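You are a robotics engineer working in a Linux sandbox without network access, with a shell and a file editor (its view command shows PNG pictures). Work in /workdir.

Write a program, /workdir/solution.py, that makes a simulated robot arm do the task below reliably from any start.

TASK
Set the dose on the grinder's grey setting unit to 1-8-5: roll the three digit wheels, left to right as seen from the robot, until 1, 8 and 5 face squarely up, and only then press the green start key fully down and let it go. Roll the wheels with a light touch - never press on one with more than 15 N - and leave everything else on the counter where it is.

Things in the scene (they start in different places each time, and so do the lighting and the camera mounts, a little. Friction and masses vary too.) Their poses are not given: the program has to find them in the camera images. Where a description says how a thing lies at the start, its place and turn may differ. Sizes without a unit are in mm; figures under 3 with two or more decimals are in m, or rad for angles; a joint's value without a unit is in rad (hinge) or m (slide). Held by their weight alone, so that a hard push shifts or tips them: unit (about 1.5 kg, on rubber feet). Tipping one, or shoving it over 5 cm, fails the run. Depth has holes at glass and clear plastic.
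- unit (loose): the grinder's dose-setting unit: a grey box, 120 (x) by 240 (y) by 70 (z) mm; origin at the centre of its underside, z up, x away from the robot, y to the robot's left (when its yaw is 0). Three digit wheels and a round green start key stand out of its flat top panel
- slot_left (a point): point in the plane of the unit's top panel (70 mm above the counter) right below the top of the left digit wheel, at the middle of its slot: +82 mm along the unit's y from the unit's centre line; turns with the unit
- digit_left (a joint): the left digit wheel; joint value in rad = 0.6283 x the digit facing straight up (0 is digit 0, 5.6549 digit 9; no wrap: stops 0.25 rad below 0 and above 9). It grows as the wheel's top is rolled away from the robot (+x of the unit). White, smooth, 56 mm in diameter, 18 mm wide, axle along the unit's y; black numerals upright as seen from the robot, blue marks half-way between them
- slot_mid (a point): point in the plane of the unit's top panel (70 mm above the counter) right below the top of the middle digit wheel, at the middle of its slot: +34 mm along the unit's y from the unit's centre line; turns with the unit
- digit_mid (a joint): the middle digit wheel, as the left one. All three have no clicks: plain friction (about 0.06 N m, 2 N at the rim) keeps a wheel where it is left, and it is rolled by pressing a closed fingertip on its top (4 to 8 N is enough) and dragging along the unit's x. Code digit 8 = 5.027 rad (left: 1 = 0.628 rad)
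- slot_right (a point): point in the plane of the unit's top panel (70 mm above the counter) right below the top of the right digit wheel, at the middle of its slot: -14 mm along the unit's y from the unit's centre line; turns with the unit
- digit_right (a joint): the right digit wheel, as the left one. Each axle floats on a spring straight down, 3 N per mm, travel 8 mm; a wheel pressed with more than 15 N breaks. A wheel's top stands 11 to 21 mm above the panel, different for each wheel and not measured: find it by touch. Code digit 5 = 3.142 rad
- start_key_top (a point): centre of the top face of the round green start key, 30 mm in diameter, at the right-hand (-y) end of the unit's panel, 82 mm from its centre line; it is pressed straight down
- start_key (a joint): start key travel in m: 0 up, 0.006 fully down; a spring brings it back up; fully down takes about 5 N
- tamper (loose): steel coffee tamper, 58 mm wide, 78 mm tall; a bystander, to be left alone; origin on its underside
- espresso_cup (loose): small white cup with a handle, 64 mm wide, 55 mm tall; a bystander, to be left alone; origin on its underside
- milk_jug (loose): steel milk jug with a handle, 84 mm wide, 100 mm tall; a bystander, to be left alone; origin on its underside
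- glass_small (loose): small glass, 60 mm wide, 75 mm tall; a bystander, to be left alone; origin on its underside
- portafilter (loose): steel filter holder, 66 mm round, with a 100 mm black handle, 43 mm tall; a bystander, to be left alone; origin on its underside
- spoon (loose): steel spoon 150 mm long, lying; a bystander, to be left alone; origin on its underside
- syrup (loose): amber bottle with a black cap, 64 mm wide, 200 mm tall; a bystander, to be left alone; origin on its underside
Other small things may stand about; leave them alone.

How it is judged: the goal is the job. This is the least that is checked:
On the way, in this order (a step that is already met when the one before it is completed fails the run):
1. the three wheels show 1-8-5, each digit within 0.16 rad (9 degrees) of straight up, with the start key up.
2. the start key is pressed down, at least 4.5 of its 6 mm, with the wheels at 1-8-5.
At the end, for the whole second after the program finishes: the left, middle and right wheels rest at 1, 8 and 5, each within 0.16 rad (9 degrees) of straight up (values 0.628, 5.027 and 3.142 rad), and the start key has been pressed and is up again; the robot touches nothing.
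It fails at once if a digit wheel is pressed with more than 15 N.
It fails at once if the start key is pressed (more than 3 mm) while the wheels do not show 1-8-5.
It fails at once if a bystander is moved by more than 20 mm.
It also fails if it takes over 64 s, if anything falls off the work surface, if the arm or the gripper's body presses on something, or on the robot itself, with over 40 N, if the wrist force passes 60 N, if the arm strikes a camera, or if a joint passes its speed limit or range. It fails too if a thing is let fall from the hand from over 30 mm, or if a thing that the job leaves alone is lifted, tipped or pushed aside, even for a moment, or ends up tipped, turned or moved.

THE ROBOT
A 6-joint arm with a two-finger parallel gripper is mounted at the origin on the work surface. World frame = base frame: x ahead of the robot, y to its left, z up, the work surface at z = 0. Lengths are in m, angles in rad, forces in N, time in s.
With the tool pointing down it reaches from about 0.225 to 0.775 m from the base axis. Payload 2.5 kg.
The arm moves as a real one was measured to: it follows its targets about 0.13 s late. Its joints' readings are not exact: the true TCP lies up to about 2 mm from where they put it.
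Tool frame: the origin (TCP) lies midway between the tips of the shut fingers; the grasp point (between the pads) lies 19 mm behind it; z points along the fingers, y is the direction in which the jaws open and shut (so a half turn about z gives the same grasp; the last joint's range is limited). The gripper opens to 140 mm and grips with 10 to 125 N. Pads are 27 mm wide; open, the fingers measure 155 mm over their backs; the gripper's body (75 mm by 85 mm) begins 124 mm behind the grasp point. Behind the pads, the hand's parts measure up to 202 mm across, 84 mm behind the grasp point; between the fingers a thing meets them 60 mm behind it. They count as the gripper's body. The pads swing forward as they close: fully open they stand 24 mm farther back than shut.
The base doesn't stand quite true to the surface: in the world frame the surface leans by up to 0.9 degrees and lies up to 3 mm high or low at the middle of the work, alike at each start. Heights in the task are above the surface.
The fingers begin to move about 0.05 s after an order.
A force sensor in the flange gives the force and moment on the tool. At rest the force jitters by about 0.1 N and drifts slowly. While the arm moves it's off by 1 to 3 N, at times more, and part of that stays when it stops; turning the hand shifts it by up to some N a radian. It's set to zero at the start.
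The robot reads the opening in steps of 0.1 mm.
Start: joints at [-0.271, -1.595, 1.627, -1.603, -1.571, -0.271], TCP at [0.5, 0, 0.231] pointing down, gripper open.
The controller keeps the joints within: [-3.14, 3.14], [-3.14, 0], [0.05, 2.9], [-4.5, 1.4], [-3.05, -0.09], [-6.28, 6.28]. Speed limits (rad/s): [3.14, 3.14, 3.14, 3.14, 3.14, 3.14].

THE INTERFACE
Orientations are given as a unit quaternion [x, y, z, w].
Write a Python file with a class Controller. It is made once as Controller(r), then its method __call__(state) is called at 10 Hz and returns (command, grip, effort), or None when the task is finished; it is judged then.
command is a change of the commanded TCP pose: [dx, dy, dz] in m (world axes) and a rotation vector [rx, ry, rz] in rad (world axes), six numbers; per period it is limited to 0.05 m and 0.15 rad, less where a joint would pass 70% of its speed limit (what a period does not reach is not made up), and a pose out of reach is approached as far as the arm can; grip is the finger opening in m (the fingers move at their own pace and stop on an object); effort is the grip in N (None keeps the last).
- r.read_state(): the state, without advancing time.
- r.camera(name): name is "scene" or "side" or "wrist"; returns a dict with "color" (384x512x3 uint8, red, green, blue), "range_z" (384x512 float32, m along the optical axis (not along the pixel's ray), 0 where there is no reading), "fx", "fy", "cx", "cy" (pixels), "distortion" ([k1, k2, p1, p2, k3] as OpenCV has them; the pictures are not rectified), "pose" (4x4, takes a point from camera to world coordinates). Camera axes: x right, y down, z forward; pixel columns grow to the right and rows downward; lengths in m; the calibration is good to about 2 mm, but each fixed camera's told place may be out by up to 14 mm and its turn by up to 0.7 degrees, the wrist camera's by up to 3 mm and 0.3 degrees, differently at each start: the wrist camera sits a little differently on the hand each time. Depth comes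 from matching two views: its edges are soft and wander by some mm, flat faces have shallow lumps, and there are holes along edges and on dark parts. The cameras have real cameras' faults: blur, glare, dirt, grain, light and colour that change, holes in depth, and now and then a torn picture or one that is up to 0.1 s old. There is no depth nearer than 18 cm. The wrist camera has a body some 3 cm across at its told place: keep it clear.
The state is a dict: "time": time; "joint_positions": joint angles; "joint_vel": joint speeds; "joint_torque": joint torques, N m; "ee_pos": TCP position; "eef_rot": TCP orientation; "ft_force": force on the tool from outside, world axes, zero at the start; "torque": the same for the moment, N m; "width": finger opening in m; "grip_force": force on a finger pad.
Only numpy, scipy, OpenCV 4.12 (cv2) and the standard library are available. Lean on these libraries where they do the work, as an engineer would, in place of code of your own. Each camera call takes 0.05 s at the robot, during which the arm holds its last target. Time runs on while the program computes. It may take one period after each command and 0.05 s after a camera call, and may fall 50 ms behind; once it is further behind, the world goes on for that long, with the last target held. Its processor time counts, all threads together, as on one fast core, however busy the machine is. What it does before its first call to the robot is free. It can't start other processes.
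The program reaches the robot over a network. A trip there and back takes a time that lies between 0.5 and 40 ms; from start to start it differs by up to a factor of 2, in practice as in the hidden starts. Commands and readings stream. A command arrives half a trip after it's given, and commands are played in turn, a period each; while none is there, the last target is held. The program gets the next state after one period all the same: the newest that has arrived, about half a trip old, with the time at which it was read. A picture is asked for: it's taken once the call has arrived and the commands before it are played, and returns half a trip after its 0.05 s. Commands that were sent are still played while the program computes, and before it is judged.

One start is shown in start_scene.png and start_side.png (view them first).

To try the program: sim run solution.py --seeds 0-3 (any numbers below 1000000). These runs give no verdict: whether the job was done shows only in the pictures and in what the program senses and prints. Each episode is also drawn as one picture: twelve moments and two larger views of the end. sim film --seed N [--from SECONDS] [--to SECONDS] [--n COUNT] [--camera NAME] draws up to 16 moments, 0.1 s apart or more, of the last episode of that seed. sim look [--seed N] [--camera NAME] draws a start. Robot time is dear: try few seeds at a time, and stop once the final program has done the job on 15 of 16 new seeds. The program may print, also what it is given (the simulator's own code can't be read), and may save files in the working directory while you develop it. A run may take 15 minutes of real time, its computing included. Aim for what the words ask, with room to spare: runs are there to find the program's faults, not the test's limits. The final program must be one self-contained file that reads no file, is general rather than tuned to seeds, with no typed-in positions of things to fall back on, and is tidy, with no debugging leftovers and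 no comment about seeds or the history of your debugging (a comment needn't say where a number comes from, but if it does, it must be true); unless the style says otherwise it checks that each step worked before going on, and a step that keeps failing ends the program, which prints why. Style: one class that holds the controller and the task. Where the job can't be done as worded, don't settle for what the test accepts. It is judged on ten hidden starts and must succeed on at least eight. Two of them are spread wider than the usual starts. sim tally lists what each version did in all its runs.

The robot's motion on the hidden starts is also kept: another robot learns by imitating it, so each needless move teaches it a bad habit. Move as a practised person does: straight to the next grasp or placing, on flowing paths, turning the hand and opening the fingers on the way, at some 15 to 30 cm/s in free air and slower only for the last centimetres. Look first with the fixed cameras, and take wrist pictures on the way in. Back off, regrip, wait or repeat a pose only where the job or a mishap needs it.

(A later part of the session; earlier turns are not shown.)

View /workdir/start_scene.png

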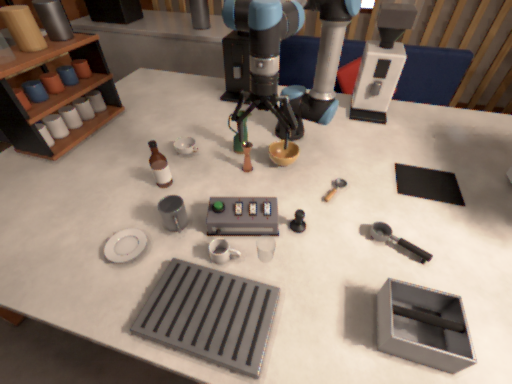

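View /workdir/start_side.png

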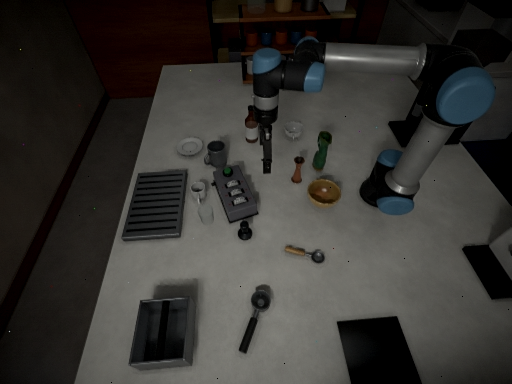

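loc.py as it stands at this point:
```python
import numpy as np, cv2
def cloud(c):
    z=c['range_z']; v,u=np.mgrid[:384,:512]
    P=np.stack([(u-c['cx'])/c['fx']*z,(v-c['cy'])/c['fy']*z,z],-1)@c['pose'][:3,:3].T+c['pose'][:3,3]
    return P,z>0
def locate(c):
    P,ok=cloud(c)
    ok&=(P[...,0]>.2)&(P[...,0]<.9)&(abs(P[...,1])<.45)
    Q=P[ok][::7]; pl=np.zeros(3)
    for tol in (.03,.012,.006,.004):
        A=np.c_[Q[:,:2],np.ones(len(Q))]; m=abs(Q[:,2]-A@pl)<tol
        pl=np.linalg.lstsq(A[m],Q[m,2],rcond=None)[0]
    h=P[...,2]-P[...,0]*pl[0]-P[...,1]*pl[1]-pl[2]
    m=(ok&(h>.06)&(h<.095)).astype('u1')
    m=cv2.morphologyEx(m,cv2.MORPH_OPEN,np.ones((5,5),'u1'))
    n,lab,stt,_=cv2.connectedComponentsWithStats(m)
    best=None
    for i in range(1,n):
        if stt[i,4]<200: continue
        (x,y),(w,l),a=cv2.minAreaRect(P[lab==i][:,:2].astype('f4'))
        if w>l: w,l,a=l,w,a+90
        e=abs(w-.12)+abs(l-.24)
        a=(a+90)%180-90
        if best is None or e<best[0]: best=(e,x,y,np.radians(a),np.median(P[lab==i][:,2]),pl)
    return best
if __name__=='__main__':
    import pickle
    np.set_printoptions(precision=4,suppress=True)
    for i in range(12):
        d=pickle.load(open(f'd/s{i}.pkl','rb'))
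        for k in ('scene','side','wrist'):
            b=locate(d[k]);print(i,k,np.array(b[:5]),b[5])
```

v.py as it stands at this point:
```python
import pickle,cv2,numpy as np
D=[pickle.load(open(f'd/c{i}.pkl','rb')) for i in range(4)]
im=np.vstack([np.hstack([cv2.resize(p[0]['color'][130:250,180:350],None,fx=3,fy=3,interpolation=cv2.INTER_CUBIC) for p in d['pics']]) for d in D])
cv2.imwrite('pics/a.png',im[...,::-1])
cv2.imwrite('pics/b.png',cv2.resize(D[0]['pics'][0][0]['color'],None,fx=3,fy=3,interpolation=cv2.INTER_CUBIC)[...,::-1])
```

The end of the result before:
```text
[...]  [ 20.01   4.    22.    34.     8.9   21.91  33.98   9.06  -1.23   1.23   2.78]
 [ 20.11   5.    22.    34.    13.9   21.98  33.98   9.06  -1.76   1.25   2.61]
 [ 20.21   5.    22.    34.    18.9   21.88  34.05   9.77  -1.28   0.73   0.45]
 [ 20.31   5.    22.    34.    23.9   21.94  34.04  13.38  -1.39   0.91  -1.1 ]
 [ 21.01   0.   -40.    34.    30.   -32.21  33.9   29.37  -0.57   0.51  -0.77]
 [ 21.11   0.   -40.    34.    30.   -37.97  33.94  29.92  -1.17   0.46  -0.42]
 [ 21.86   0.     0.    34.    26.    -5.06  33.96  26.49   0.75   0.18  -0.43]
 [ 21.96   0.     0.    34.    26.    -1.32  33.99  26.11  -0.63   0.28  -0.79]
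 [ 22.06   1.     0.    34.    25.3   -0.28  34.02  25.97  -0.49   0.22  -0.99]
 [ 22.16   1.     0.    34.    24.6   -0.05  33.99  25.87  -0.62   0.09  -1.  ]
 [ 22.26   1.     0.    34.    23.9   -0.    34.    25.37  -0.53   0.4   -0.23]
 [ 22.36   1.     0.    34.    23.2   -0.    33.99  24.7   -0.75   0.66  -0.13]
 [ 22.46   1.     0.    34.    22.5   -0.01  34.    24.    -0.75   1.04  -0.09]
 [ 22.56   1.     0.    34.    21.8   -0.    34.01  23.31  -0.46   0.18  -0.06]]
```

```bash
cd /workdir; cat > v.py <<'E'
import pickle,cv2,numpy as np
from scipy.spatial.transform import Rotation as R
from loc import *
def proj(c,P):
    q=(P-c['pose'][:3,3])@c['pose'][:3,:3]
    return (q[...,0]/q[...,2]*c['fx']+c['cx']).astype('f4'),(q[...,1]/q[...,2]*c['fy']+c['cy']).astype('f4')
rows=[]
for f in ('e0','e1'):
    d=pickle.load(open(f'd/{f}.pkl','rb')); x,y,z,a=d['u']; row=[]
    for c,st in d['pics']:
        b=locate(c); print(np.round(b[:5],4),np.round(b[5],4),np.round(d['u'],4))
        U=R.from_euler('z',a).as_matrix()
        X,Y=np.meshgrid(np.arange(60,-60,-.25)/1000,np.arange(105,-37,-.25)/1000,indexing='ij')
        P=np.stack([X,Y,X*.015],-1)@U.T+[x,y,z]
        row.append(cv2.remap(c['color'],*proj(c,P),cv2.INTER_CUBIC))
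    rows+=[np.hstack(row[:3]),np.hstack(row[4:7])]
cv2.imwrite('pics/a.png',cv2.convertScaleAbs(np.vstack(rows)[...,::-1],alpha=1.4))
E
python3 v.py
```

View /workdir/pics/a.png

```text
[ 0.0036  0.5615 -0.0331  0.388   0.0704] [ 0.0145 -0.0031 -0.0089] [ 0.5628 -0.0316  0.0699  0.3791]
[ 0.0051  0.5619 -0.0333  0.3861  0.0704] [ 0.0144 -0.0029 -0.0089] [ 0.5628 -0.0316  0.0699  0.3791]
[ 0.0052  0.5626 -0.0338  0.377   0.0704] [ 0.0146 -0.003  -0.009 ] [ 0.5628 -0.0316  0.0699  0.3791]
[ 0.0008  0.5631 -0.033   0.3878  0.0704] [ 0.0145 -0.0033 -0.0089] [ 0.5628 -0.0316  0.0699  0.3791]
[ 0.0006  0.5616 -0.0323  0.3855  0.0704] [ 0.0145 -0.0033 -0.0089] [ 0.5628 -0.0316  0.0699  0.3791]
[ 5.000e-04  5.614e-01 -3.300e-02  3.803e-01  7.040e-02] [ 0.0144 -0.0037 -0.0089] [ 0.5628 -0.0316  0.0699  0.3791]
[ 0.001   0.5625 -0.0326  0.3665  0.0704] [ 0.0145 -0.0036 -0.0089] [ 0.5628 -0.0316  0.0699  0.3791]
[ 0.0021  0.523  -0.0211 -0.3921  0.0706] [ 0.0175 -0.0009 -0.0094] [ 0.5256 -0.0197  0.0708 -0.3808]
[ 0.0035  0.5238 -0.0213 -0.3981  0.0705] [ 0.0176 -0.0008 -0.0096] [ 0.5256 -0.0197  0.0708 -0.3808]
[ 0.0034  0.5239 -0.0212 -0.4001  0.0705] [ 0.0176 -0.0008 -0.0096] [ 0.5256 -0.0197  0.0708 -0.3808]
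[ 0.0035  0.5238 -0.0219 -0.3814  0.0707] [ 0.0174 -0.0012 -0.0093] [ 0.5256 -0.0197  0.0708 -0.3808]
[ 0.0035  0.5237 -0.0225 -0.3921  0.0707] [ 0.0176 -0.0012 -0.0094] [ 0.5256 -0.0197  0.0708 -0.3808]
[ 0.0027  0.5232 -0.0207 -0.3905  0.0709] [ 0.0173 -0.0017 -0.009 ] [ 0.5256 -0.0197  0.0708 -0.3808]
[ 0.0026  0.5239 -0.0217 -0.3881  0.0709] [ 0.0173 -0.0018 -0.009 ] [ 0.5256 -0.0197  0.0708 -0.3808]
```

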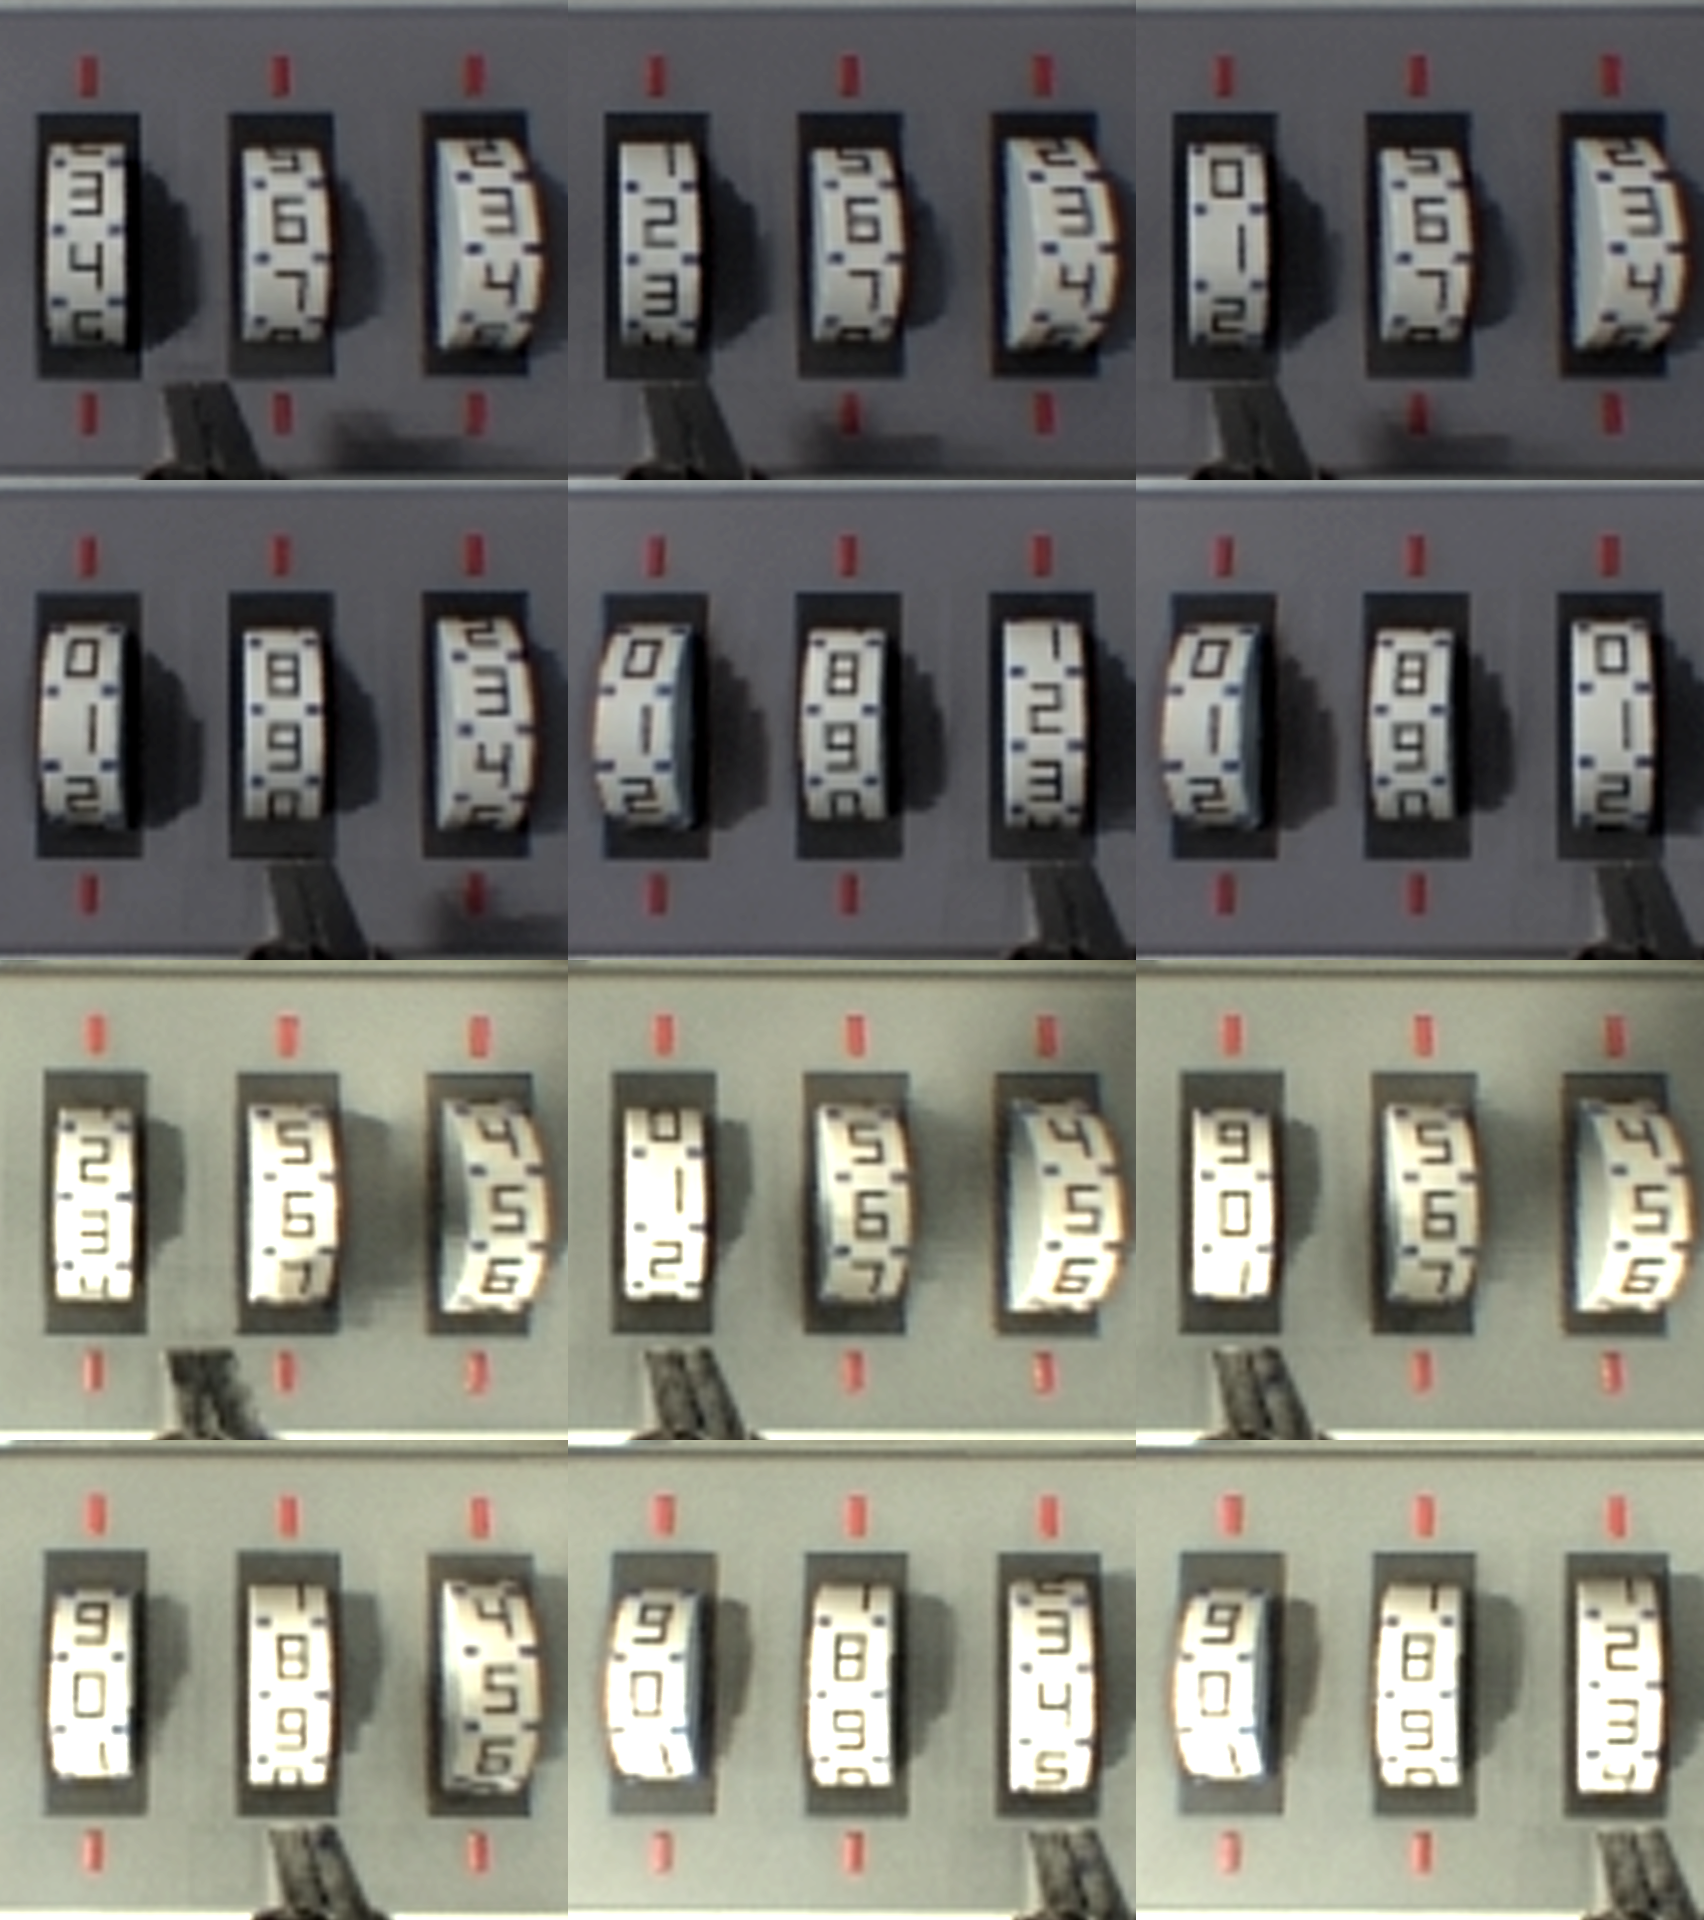

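```bash
cd /workdir; cat > vis.py <<'E'
import numpy as np, cv2, time, pickle
from scipy.spatial.transform import Rotation as R
from loc import *
WY=(.082,.034,-.014); RAD=.028; PITCH=2*np.pi/10
MARKS=np.array([(x,y) for x in (.042,-.042) for y in WY])
ROWS=250; STEP=2*np.pi/ROWS; CELL=STEP*RAD
HAND=np.array([(270,202),(289,202),(296,217),(320,226),(400,275),(512,384),(100,384),(150,300),(250,226),(265,220)])
hand=np.ones((384,512),'u1'); cv2.fillPoly(hand,[HAND],0)
def proj(c,T,P):
    M=np.linalg.inv(c['pose'])@T
    q=P@M[:3,:3].T+M[:3,3]
    return (q[...,0]/q[...,2]*c['fx']+c['cx']).astype('f4'),(q[...,1]/q[...,2]*c['fy']+c['cy']).astype('f4')
def frame(b):
    e,x,y,a,z,pl=b
    n=np.array([-pl[0],-pl[1],1]);n/=np.linalg.norm(n)
    ey=np.cross(n,[np.cos(a),np.sin(a),0]);ey/=np.linalg.norm(ey)
    T=np.eye(4);T[:3,:3]=np.c_[np.cross(ey,n),ey,n];T[:3,3]=x,y,pl@[x,y,1]+.07
    return T
def local(c,T):
    P,ok=cloud(c); return (P[ok&(hand>0)]-T[:3,3])@T[:3,:3]
def register(c,T):
    T=T.copy(); Q=local(c,T)
    m=(abs(Q[:,0])<.05)&(abs(Q[:,1])<.11)&(abs(Q[:,2])<.03)
    dz=np.median(Q[m,2]); m&=abs(Q[:,2]-dz)<.003; dz=np.median(Q[m,2])
    T[:3,3]+=dz*T[:3,2]
    xs=np.arange(-80,81)*1e-3; ys=np.arange(-50,119)*1e-3
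    X,Y=np.meshgrid(xs,ys,indexing='ij'); uv=proj(c,T,np.stack([X,Y,0*X],-1))
    im=cv2.remap(c['color'],*uv,cv2.INTER_LINEAR).astype('f4'); vis=cv2.remap(hand,*uv,cv2.INTER_NEAREST)
    red=np.log((im[...,0]+10)/(im[...,1]+10)); red=(red-np.median(red[vis>0]))*vis
    blob=cv2.blur(red,(5,9))-cv2.blur(red,(15,19))
    idx=np.rint((MARKS-[xs[0],ys[0]])*1e3).astype(int); S=22
    sc=sum(np.sqrt(np.maximum(blob[i-S:i+S+1,j-S:j+S+1],0)) for i,j in idx)
    off=np.array(np.unravel_index(sc.argmax(),sc.shape))-S
    A=[];B=[];W=[]
    for mk,(i,j) in zip(MARKS,idx+off):
        w=np.s_[i-9:i+10,j-6:j+7]
        if not vis[i-6:i+7,j-3:j+4].all(): continue
        p=cv2.GaussianBlur(red,(0,0),1)[w]; p=p-np.median(p); pk=p.max(); W.append(pk)
        p=np.maximum(p-.4*pk,0)
        A.append(mk);B.append([(p*X[w]).sum()/p.sum(),(p*Y[w]).sum()/p.sum()])
    A=np.array(A);B=np.array(B); a=A@[1,1j];b=B@[1,1j]
    s=np.vdot(a-a.mean(),b-b.mean())/np.vdot(a-a.mean(),a-a.mean()); t=b.mean()-s/abs(s)*a.mean()
    res=abs(s/abs(s)*a+t-b).max()
    D=np.eye(4);D[:3,:3]=R.from_euler('z',np.angle(s)).as_matrix();D[:2,3]=t.real,t.imag
    return T@D,(len(A),abs(s),res*1e3,min(W))
def heights(c,T):
    Q=local(c,T); o=[]
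    for y in WY:
        q=Q[(abs(Q[:,1]-y)<.004)&(abs(Q[:,0])<.012)&(Q[:,2]>.004)]
        o.append(np.median(q[:,2]+RAD-np.sqrt(RAD**2-q[:,0]**2)) if len(q)>10 else np.nan)
    return np.array(o)
SEG=["abcdef","bc","abged","abgcd","fgbc","afgcd","afgedc","abc","abcdefg","abcdfg"]
def dial(w=3.4,h=5.0,t=1.4,tw=2.0,tin=5.0,blur=.8):
    k=10/(CELL*1e3); im=np.zeros((ROWS*10,290),'f4')
    ends=dict(a=(-1,-1,1,-1),b=(1,-1,1,0),c=(1,0,1,1),d=(-1,1,1,1),e=(-1,0,-1,1),f=(-1,-1,-1,0),g=(-1,0,1,0))
    def box(r,x0,y0,x1,y1): cv2.rectangle(im,(round(144.5+x0*k),round(r+y0*k)),(round(144.5+x1*k),round(r+y1*k)),1,-1)
    for d in range(11):
        r=d*ROWS+4.5
        for s in SEG[d%10]:
            x0,y0,x1,y1=ends[s]; box(r,x0*w-t/2,y0*h-t/2,x1*w+t/2,y1*h+t/2)
        for s in(-1,1): box(r+ROWS/2,s*tin,-tw/2,s*11,tw/2)
    im=cv2.resize(im,(29,ROWS),interpolation=cv2.INTER_AREA)
    return cv2.GaussianBlur(np.vstack([im]*3),(0,0),blur/(CELL*1e3))
DIAL=dial()
N=34
def unwrap(c,T,y,h):
    phi,Y=np.meshgrid(-np.arange(-N,N+1)*STEP,y-np.arange(-11,12)*CELL,indexing='ij')
    P=np.stack([RAD*np.sin(phi),Y,h-RAD+RAD*np.cos(phi)],-1); uv=proj(c,T,P)
    g=cv2.remap(c['color'][...,1].astype('f4'),*uv,cv2.INTER_CUBIC)
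    eye=(c['pose'][:3,3]-T[:3,3])@T[:3,:3]-P; eye/=np.linalg.norm(eye,axis=-1,keepdims=True)
    face=eye[...,0]*np.sin(phi)+eye[...,2]*np.cos(phi)
    m=(cv2.remap(hand,*uv,cv2.INTER_NEAREST)>0)&(P[...,2]>.002)&(face>.5)
    white=cv2.blur(cv2.morphologyEx(g,cv2.MORPH_CLOSE,np.ones((9,7),'u1')),(3,3))
    return 1-g/np.maximum(white,5),m
def read(c,T,y,h,D=None):
    D=DIAL if D is None else D
    ink,m=unwrap(c,T,y,h)
    sc=cv2.matchTemplate(D[ROWS-N:2*ROWS+N],ink,cv2.TM_CCOEFF_NORMED,mask=m.astype('f4'))
    s=sc.max(1);k=s.argmax(); far=abs((np.arange(ROWS)-k+125)%ROWS-125)>10
    return k*STEP,s[k],s[k]-s[far].max(),sc[k].argmax()-3,m.mean(),ink,m
if __name__=='__main__':
    np.set_printoptions(precision=3,suppress=True,linewidth=200)
    acc=np.zeros((ROWS,29));cnt=acc+1e-6
    for f in ('e0','e1','c0','c1','c2','c3'):
        d=pickle.load(open(f'd/{f}.pkl','rb'));print(f); H=None
        for c,st in d['pics']:
            T,info=register(c,frame(locate(c)));h=heights(c,T)
            if H is None:H=h
            o=[read(c,T,y,hh) for y,hh in zip(WY,H)]
            print(T[:3,3]*1e3,'%.3f'%np.arctan2(T[1,0],T[0,0]),np.array(info),h*1e3,'|'.join(' %.2f s%.2f m%.2f y%d v%.1f '%(a[0]/PITCH,*a[1:5]) for a in o))
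            for a in o:
                rows=(round(a[0]/STEP)+np.arange(-N,N+1))%ROWS
                acc[rows,a[3]+3:a[3]+26]+=a[5]*a[6];cnt[rows,a[3]+3:a[3]+26]+=a[6]
    av=acc/cnt;np.save('av',av)
    cv2.imwrite('pics/a.png',cv2.resize(np.clip(np.hstack([av[:125]*1.5,DIAL[ROWS:ROWS+125],av[125:]*1.5,DIAL[ROWS+125:2*ROWS]])*255,0,255).astype('u1'),None,fx=8,fy=8,interpolation=cv2.INTER_CUBIC))
E
python3 vis.py; python3 - <<'E'
import pickle,numpy as np
for f in('e0','e1'):
    r=pickle.load(open(f'/workdir/d/{f}.pkl','rb'))['rec'];k=np.where((r[:-1,1]==2)&(r[1:,1]==3))[0]
    print((r[k,7]*1e3+(r[k,10]+.4)/3).round(1))
    k=np.where((r[:-1,1]==4)&(r[1:,1]==5))[0];print((r[k,5]*1e3).round(1))
E
```

View /workdir/pics/a.png

```text
e0
[561.806 -31.256  70.07 ] 0.384 [5.    1.006 0.487 0.463] [16.524 13.541 18.038]  3.84 s0.87 m0.10 y1 v1.0 | 6.44 s0.90 m0.12 y0 v1.0 | 3.60 s0.89 m0.15 y0 v0.9 
[561.752 -31.54   70.066] 0.384 [5.    1.009 0.93  0.514] [17.003 13.799 18.045]  2.44 s0.91 m0.09 y1 v1.0 | 6.44 s0.88 m0.12 y0 v1.0 | 3.60 s0.90 m0.13 y0 v0.9 
[561.736 -31.527  70.079] 0.384 [5.    1.009 0.881 0.493] [16.601 13.646 17.792]  1.12 s0.87 m0.13 y1 v1.0 | 6.44 s0.88 m0.12 y0 v1.0 | 3.60 s0.90 m0.14 y0 v0.9 
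[561.493 -31.28   70.086] 0.381 [5.    1.008 0.706 0.464] [16.679 13.605 18.002]  1.08 s0.87 m0.12 y1 v1.0 | 7.68 s0.87 m0.11 y0 v1.0 | 3.60 s0.91 m0.14 y0 v1.0 
[561.527 -31.284  70.113] 0.381 [5.    1.008 0.751 0.469] [16.578 13.629 18.079]  1.08 s0.88 m0.12 y1 v1.0 | 8.84 s0.89 m0.09 y0 v1.0 | 3.60 s0.91 m0.13 y0 v1.0 
[561.464 -31.003  70.114] 0.383 [5.    1.007 0.507 0.442] [16.778 13.732 17.732]  1.08 s0.88 m0.12 y1 v0.9 | 8.84 s0.88 m0.08 y0 v1.0 | 2.36 s0.90 m0.07 y0 v1.0 
[561.511 -30.984  70.102] 0.383 [5.    1.007 0.499 0.438] [16.822 13.551 17.849]  1.08 s0.89 m0.12 y1 v0.9 | 8.80 s0.89 m0.09 y0 v1.0 | 1.16 s0.87 m0.13 y0 v1.0 
e1
[524.363 -20.051  70.206] -0.385 [5.    1.002 0.318 0.335] [13.704 15.523 19.313]  2.72 s0.84 m0.08 y0 v1.0 | 6.00 s0.88 m0.11 y0 v1.0 | 5.12 s0.91 m0.14 y0 v0.9 
[524.361 -20.066  70.084] -0.386 [5.    1.003 0.345 0.359] [13.587 15.298 19.592]  1.28 s0.86 m0.08 y1 v1.0 | 6.00 s0.86 m0.13 y0 v1.0 | 5.12 s0.91 m0.13 y0 v0.9 
[524.344 -20.048  70.119] -0.386 [5.    1.002 0.284 0.361] [13.709 15.491 19.246]  9.96 s0.85 m0.08 y1 v1.0 | 6.00 s0.87 m0.13 y0 v1.0 | 5.12 s0.91 m0.14 y0 v0.9 
[524.292 -20.057  70.348] -0.386 [5.    1.003 0.353 0.334] [13.486 15.547 19.307]  9.96 s0.89 m0.09 y0 v1.0 | 7.24 s0.88 m0.12 y0 v1.0 | 5.12 s0.91 m0.14 y0 v1.0 
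[524.219 -20.053  70.335] -0.385 [5.    1.002 0.291 0.345] [13.598 15.467 19.306]  0.00 s0.89 m0.09 y0 v1.0 | 8.52 s0.86 m0.05 y0 v1.0 | 5.12 s0.90 m0.11 y0 v0.9 
[524.195 -19.955  70.552] -0.386 [5.    1.002 0.207 0.265] [13.47  15.368 19.403]  9.96 s0.89 m0.10 y0 v1.0 | 8.52 s0.89 m0.06 y0 v1.0 | 3.92 s0.90 m0.16 y0 v1.0 
[524.195 -19.938  70.544] -0.387 [5.    1.002 0.213 0.264] [13.452 15.397 19.35 ]  9.96 s0.89 m0.10 y0 v1.0 | 8.52 s0.89 m0.06 y0 v1.0 | 2.68 s0.90 m0.09 y0 v1.0 
c0
[563.339  30.553  71.135] -0.116 [5.    0.999 0.189 0.33 ] [14.159 15.741 16.435]  3.88 s0.86 m0.11 y0 v1.0 | 6.28 s0.88 m0.13 y0 v1.0 | 5.68 s0.87 m0.11 y0 v1.0 
[563.21   30.858  71.061] -0.118 [4.    0.996 0.311 0.374] [14.502 15.83  16.48 ]  3.88 s0.90 m0.11 y0 v0.8 | 6.28 s0.89 m0.11 y0 v0.9 | 5.72 s0.85 m0.09 y1 v0.9 
[563.33   30.614  70.873] -0.118 [3.    0.998 0.115 0.395] [14.471    nan 16.431]  3.88 s0.91 m0.12 y0 v0.9 | 6.28 s0.92 m0.03 y0 v0.2 | 5.72 s0.87 m0.11 y0 v0.8 
[563.355  30.301  70.869] -0.117 [5.    0.997 0.341 0.307] [14.352 15.708 16.557]  3.88 s0.87 m0.09 y0 v0.9 | 6.28 s0.93 m0.13 y0 v0.9 | 5.72 s0.88 m0.11 y0 v0.8 
c1
[602.524 169.806  69.192] 0.119 [5.    1.005 0.408 0.296] [19.723 10.986 15.857]  3.76 s0.87 m0.10 y1 v1.0 | 6.12 s0.87 m0.08 y0 v0.9 | 5.52 s0.89 m0.08 y0 v1.0 
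[602.623 169.496  69.102] 0.119 [4.    1.006 0.491 0.39 ] [19.753 10.718 15.765]  3.76 s0.89 m0.12 y1 v0.7 | 6.08 s0.89 m0.14 y0 v0.9 | 5.52 s0.90 m0.08 y0 v0.9 
[602.478 169.505  69.065] 0.120 [3.    1.006 0.307 0.369] [19.723    nan 15.794]  3.76 s0.87 m0.10 y1 v0.9 | 6.12 s0.88 m0.06 y0 v0.2 | 5.52 s0.90 m0.09 y0 v0.8 
[602.039 169.871  69.196] 0.117 [5.    1.006 0.404 0.326] [19.685 10.827 16.033]  3.76 s0.89 m0.09 y0 v0.9 | 6.12 s0.91 m0.11 y0 v0.9 | 5.56 s0.88 m0.10 y-1 v0.7 
c2
[524.287 -19.934  70.401] -0.387 [5.    1.002 0.28  0.35 ] [13.984 15.425 19.316]  2.72 s0.90 m0.11 y0 v1.0 | 6.00 s0.89 m0.13 y0 v1.0 | 5.12 s0.90 m0.13 y0 v1.0 
[524.277 -20.164  70.05 ] -0.385 [4.    1.003 0.303 0.351] [13.652 15.363 19.325]  2.72 s0.89 m0.08 y1 v0.8 | 6.00 s0.89 m0.13 y1 v0.9 | 5.12 s0.88 m0.12 y0 v0.9 
[524.081 -19.831  70.225] -0.393 [3.    1.002 0.104 0.382] [13.525    nan 19.388]  2.68 s0.89 m0.08 y0 v0.9 | 6.00 s0.92 m0.08 y0 v0.2 | 5.16 s0.89 m0.13 y0 v0.8 
[524.25  -20.051  70.484] -0.387 [5.    1.001 0.141 0.256] [13.576 15.29  19.504]  2.72 s0.89 m0.09 y0 v0.9 | 6.00 s0.91 m0.11 y0 v0.9 | 5.12 s0.92 m0.11 y0 v0.7 
c3
[561.766 -31.195  70.108] 0.383 [5.    1.007 0.448 0.441] [16.931 13.523 17.742]  3.84 s0.88 m0.13 y1 v1.0 | 6.44 s0.90 m0.12 y0 v1.0 | 3.60 s0.87 m0.15 y0 v1.0 
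[561.787 -31.442  70.021] 0.382 [4.    1.007 0.486 0.527] [16.665 13.611 17.928]  3.84 s0.93 m0.12 y1 v0.8 | 6.44 s0.91 m0.13 y0 v0.9 | 3.60 s0.91 m0.14 y0 v0.9 
[561.681 -31.285  70.085] 0.384 [3.    1.006 0.29  0.512] [16.937    nan 17.838]  3.84 s0.89 m0.12 y1 v0.9 | 6.44 s0.91 m0.00 y0 v0.2 | 3.60 s0.92 m0.17 y0 v0.8 
[561.41  -31.062  70.077] 0.383 [5.    1.007 0.434 0.434] [16.585 13.487 17.811]  3.84 s0.91 m0.10 y0 v0.9 | 6.44 s0.92 m0.11 y0 v0.9 | 3.60 s0.92 m0.14 y0 v0.7 
[15.1 14.9 12.2 12.2 17.1 16.9]
[-24.6 -23.5  21.9  21.8 -21.5 -21.5]
[11.3 11.4 13.1 13.  17.1 17.2]
[-24.6 -23.5  22.   21.9 -21.5 -21.4]
```

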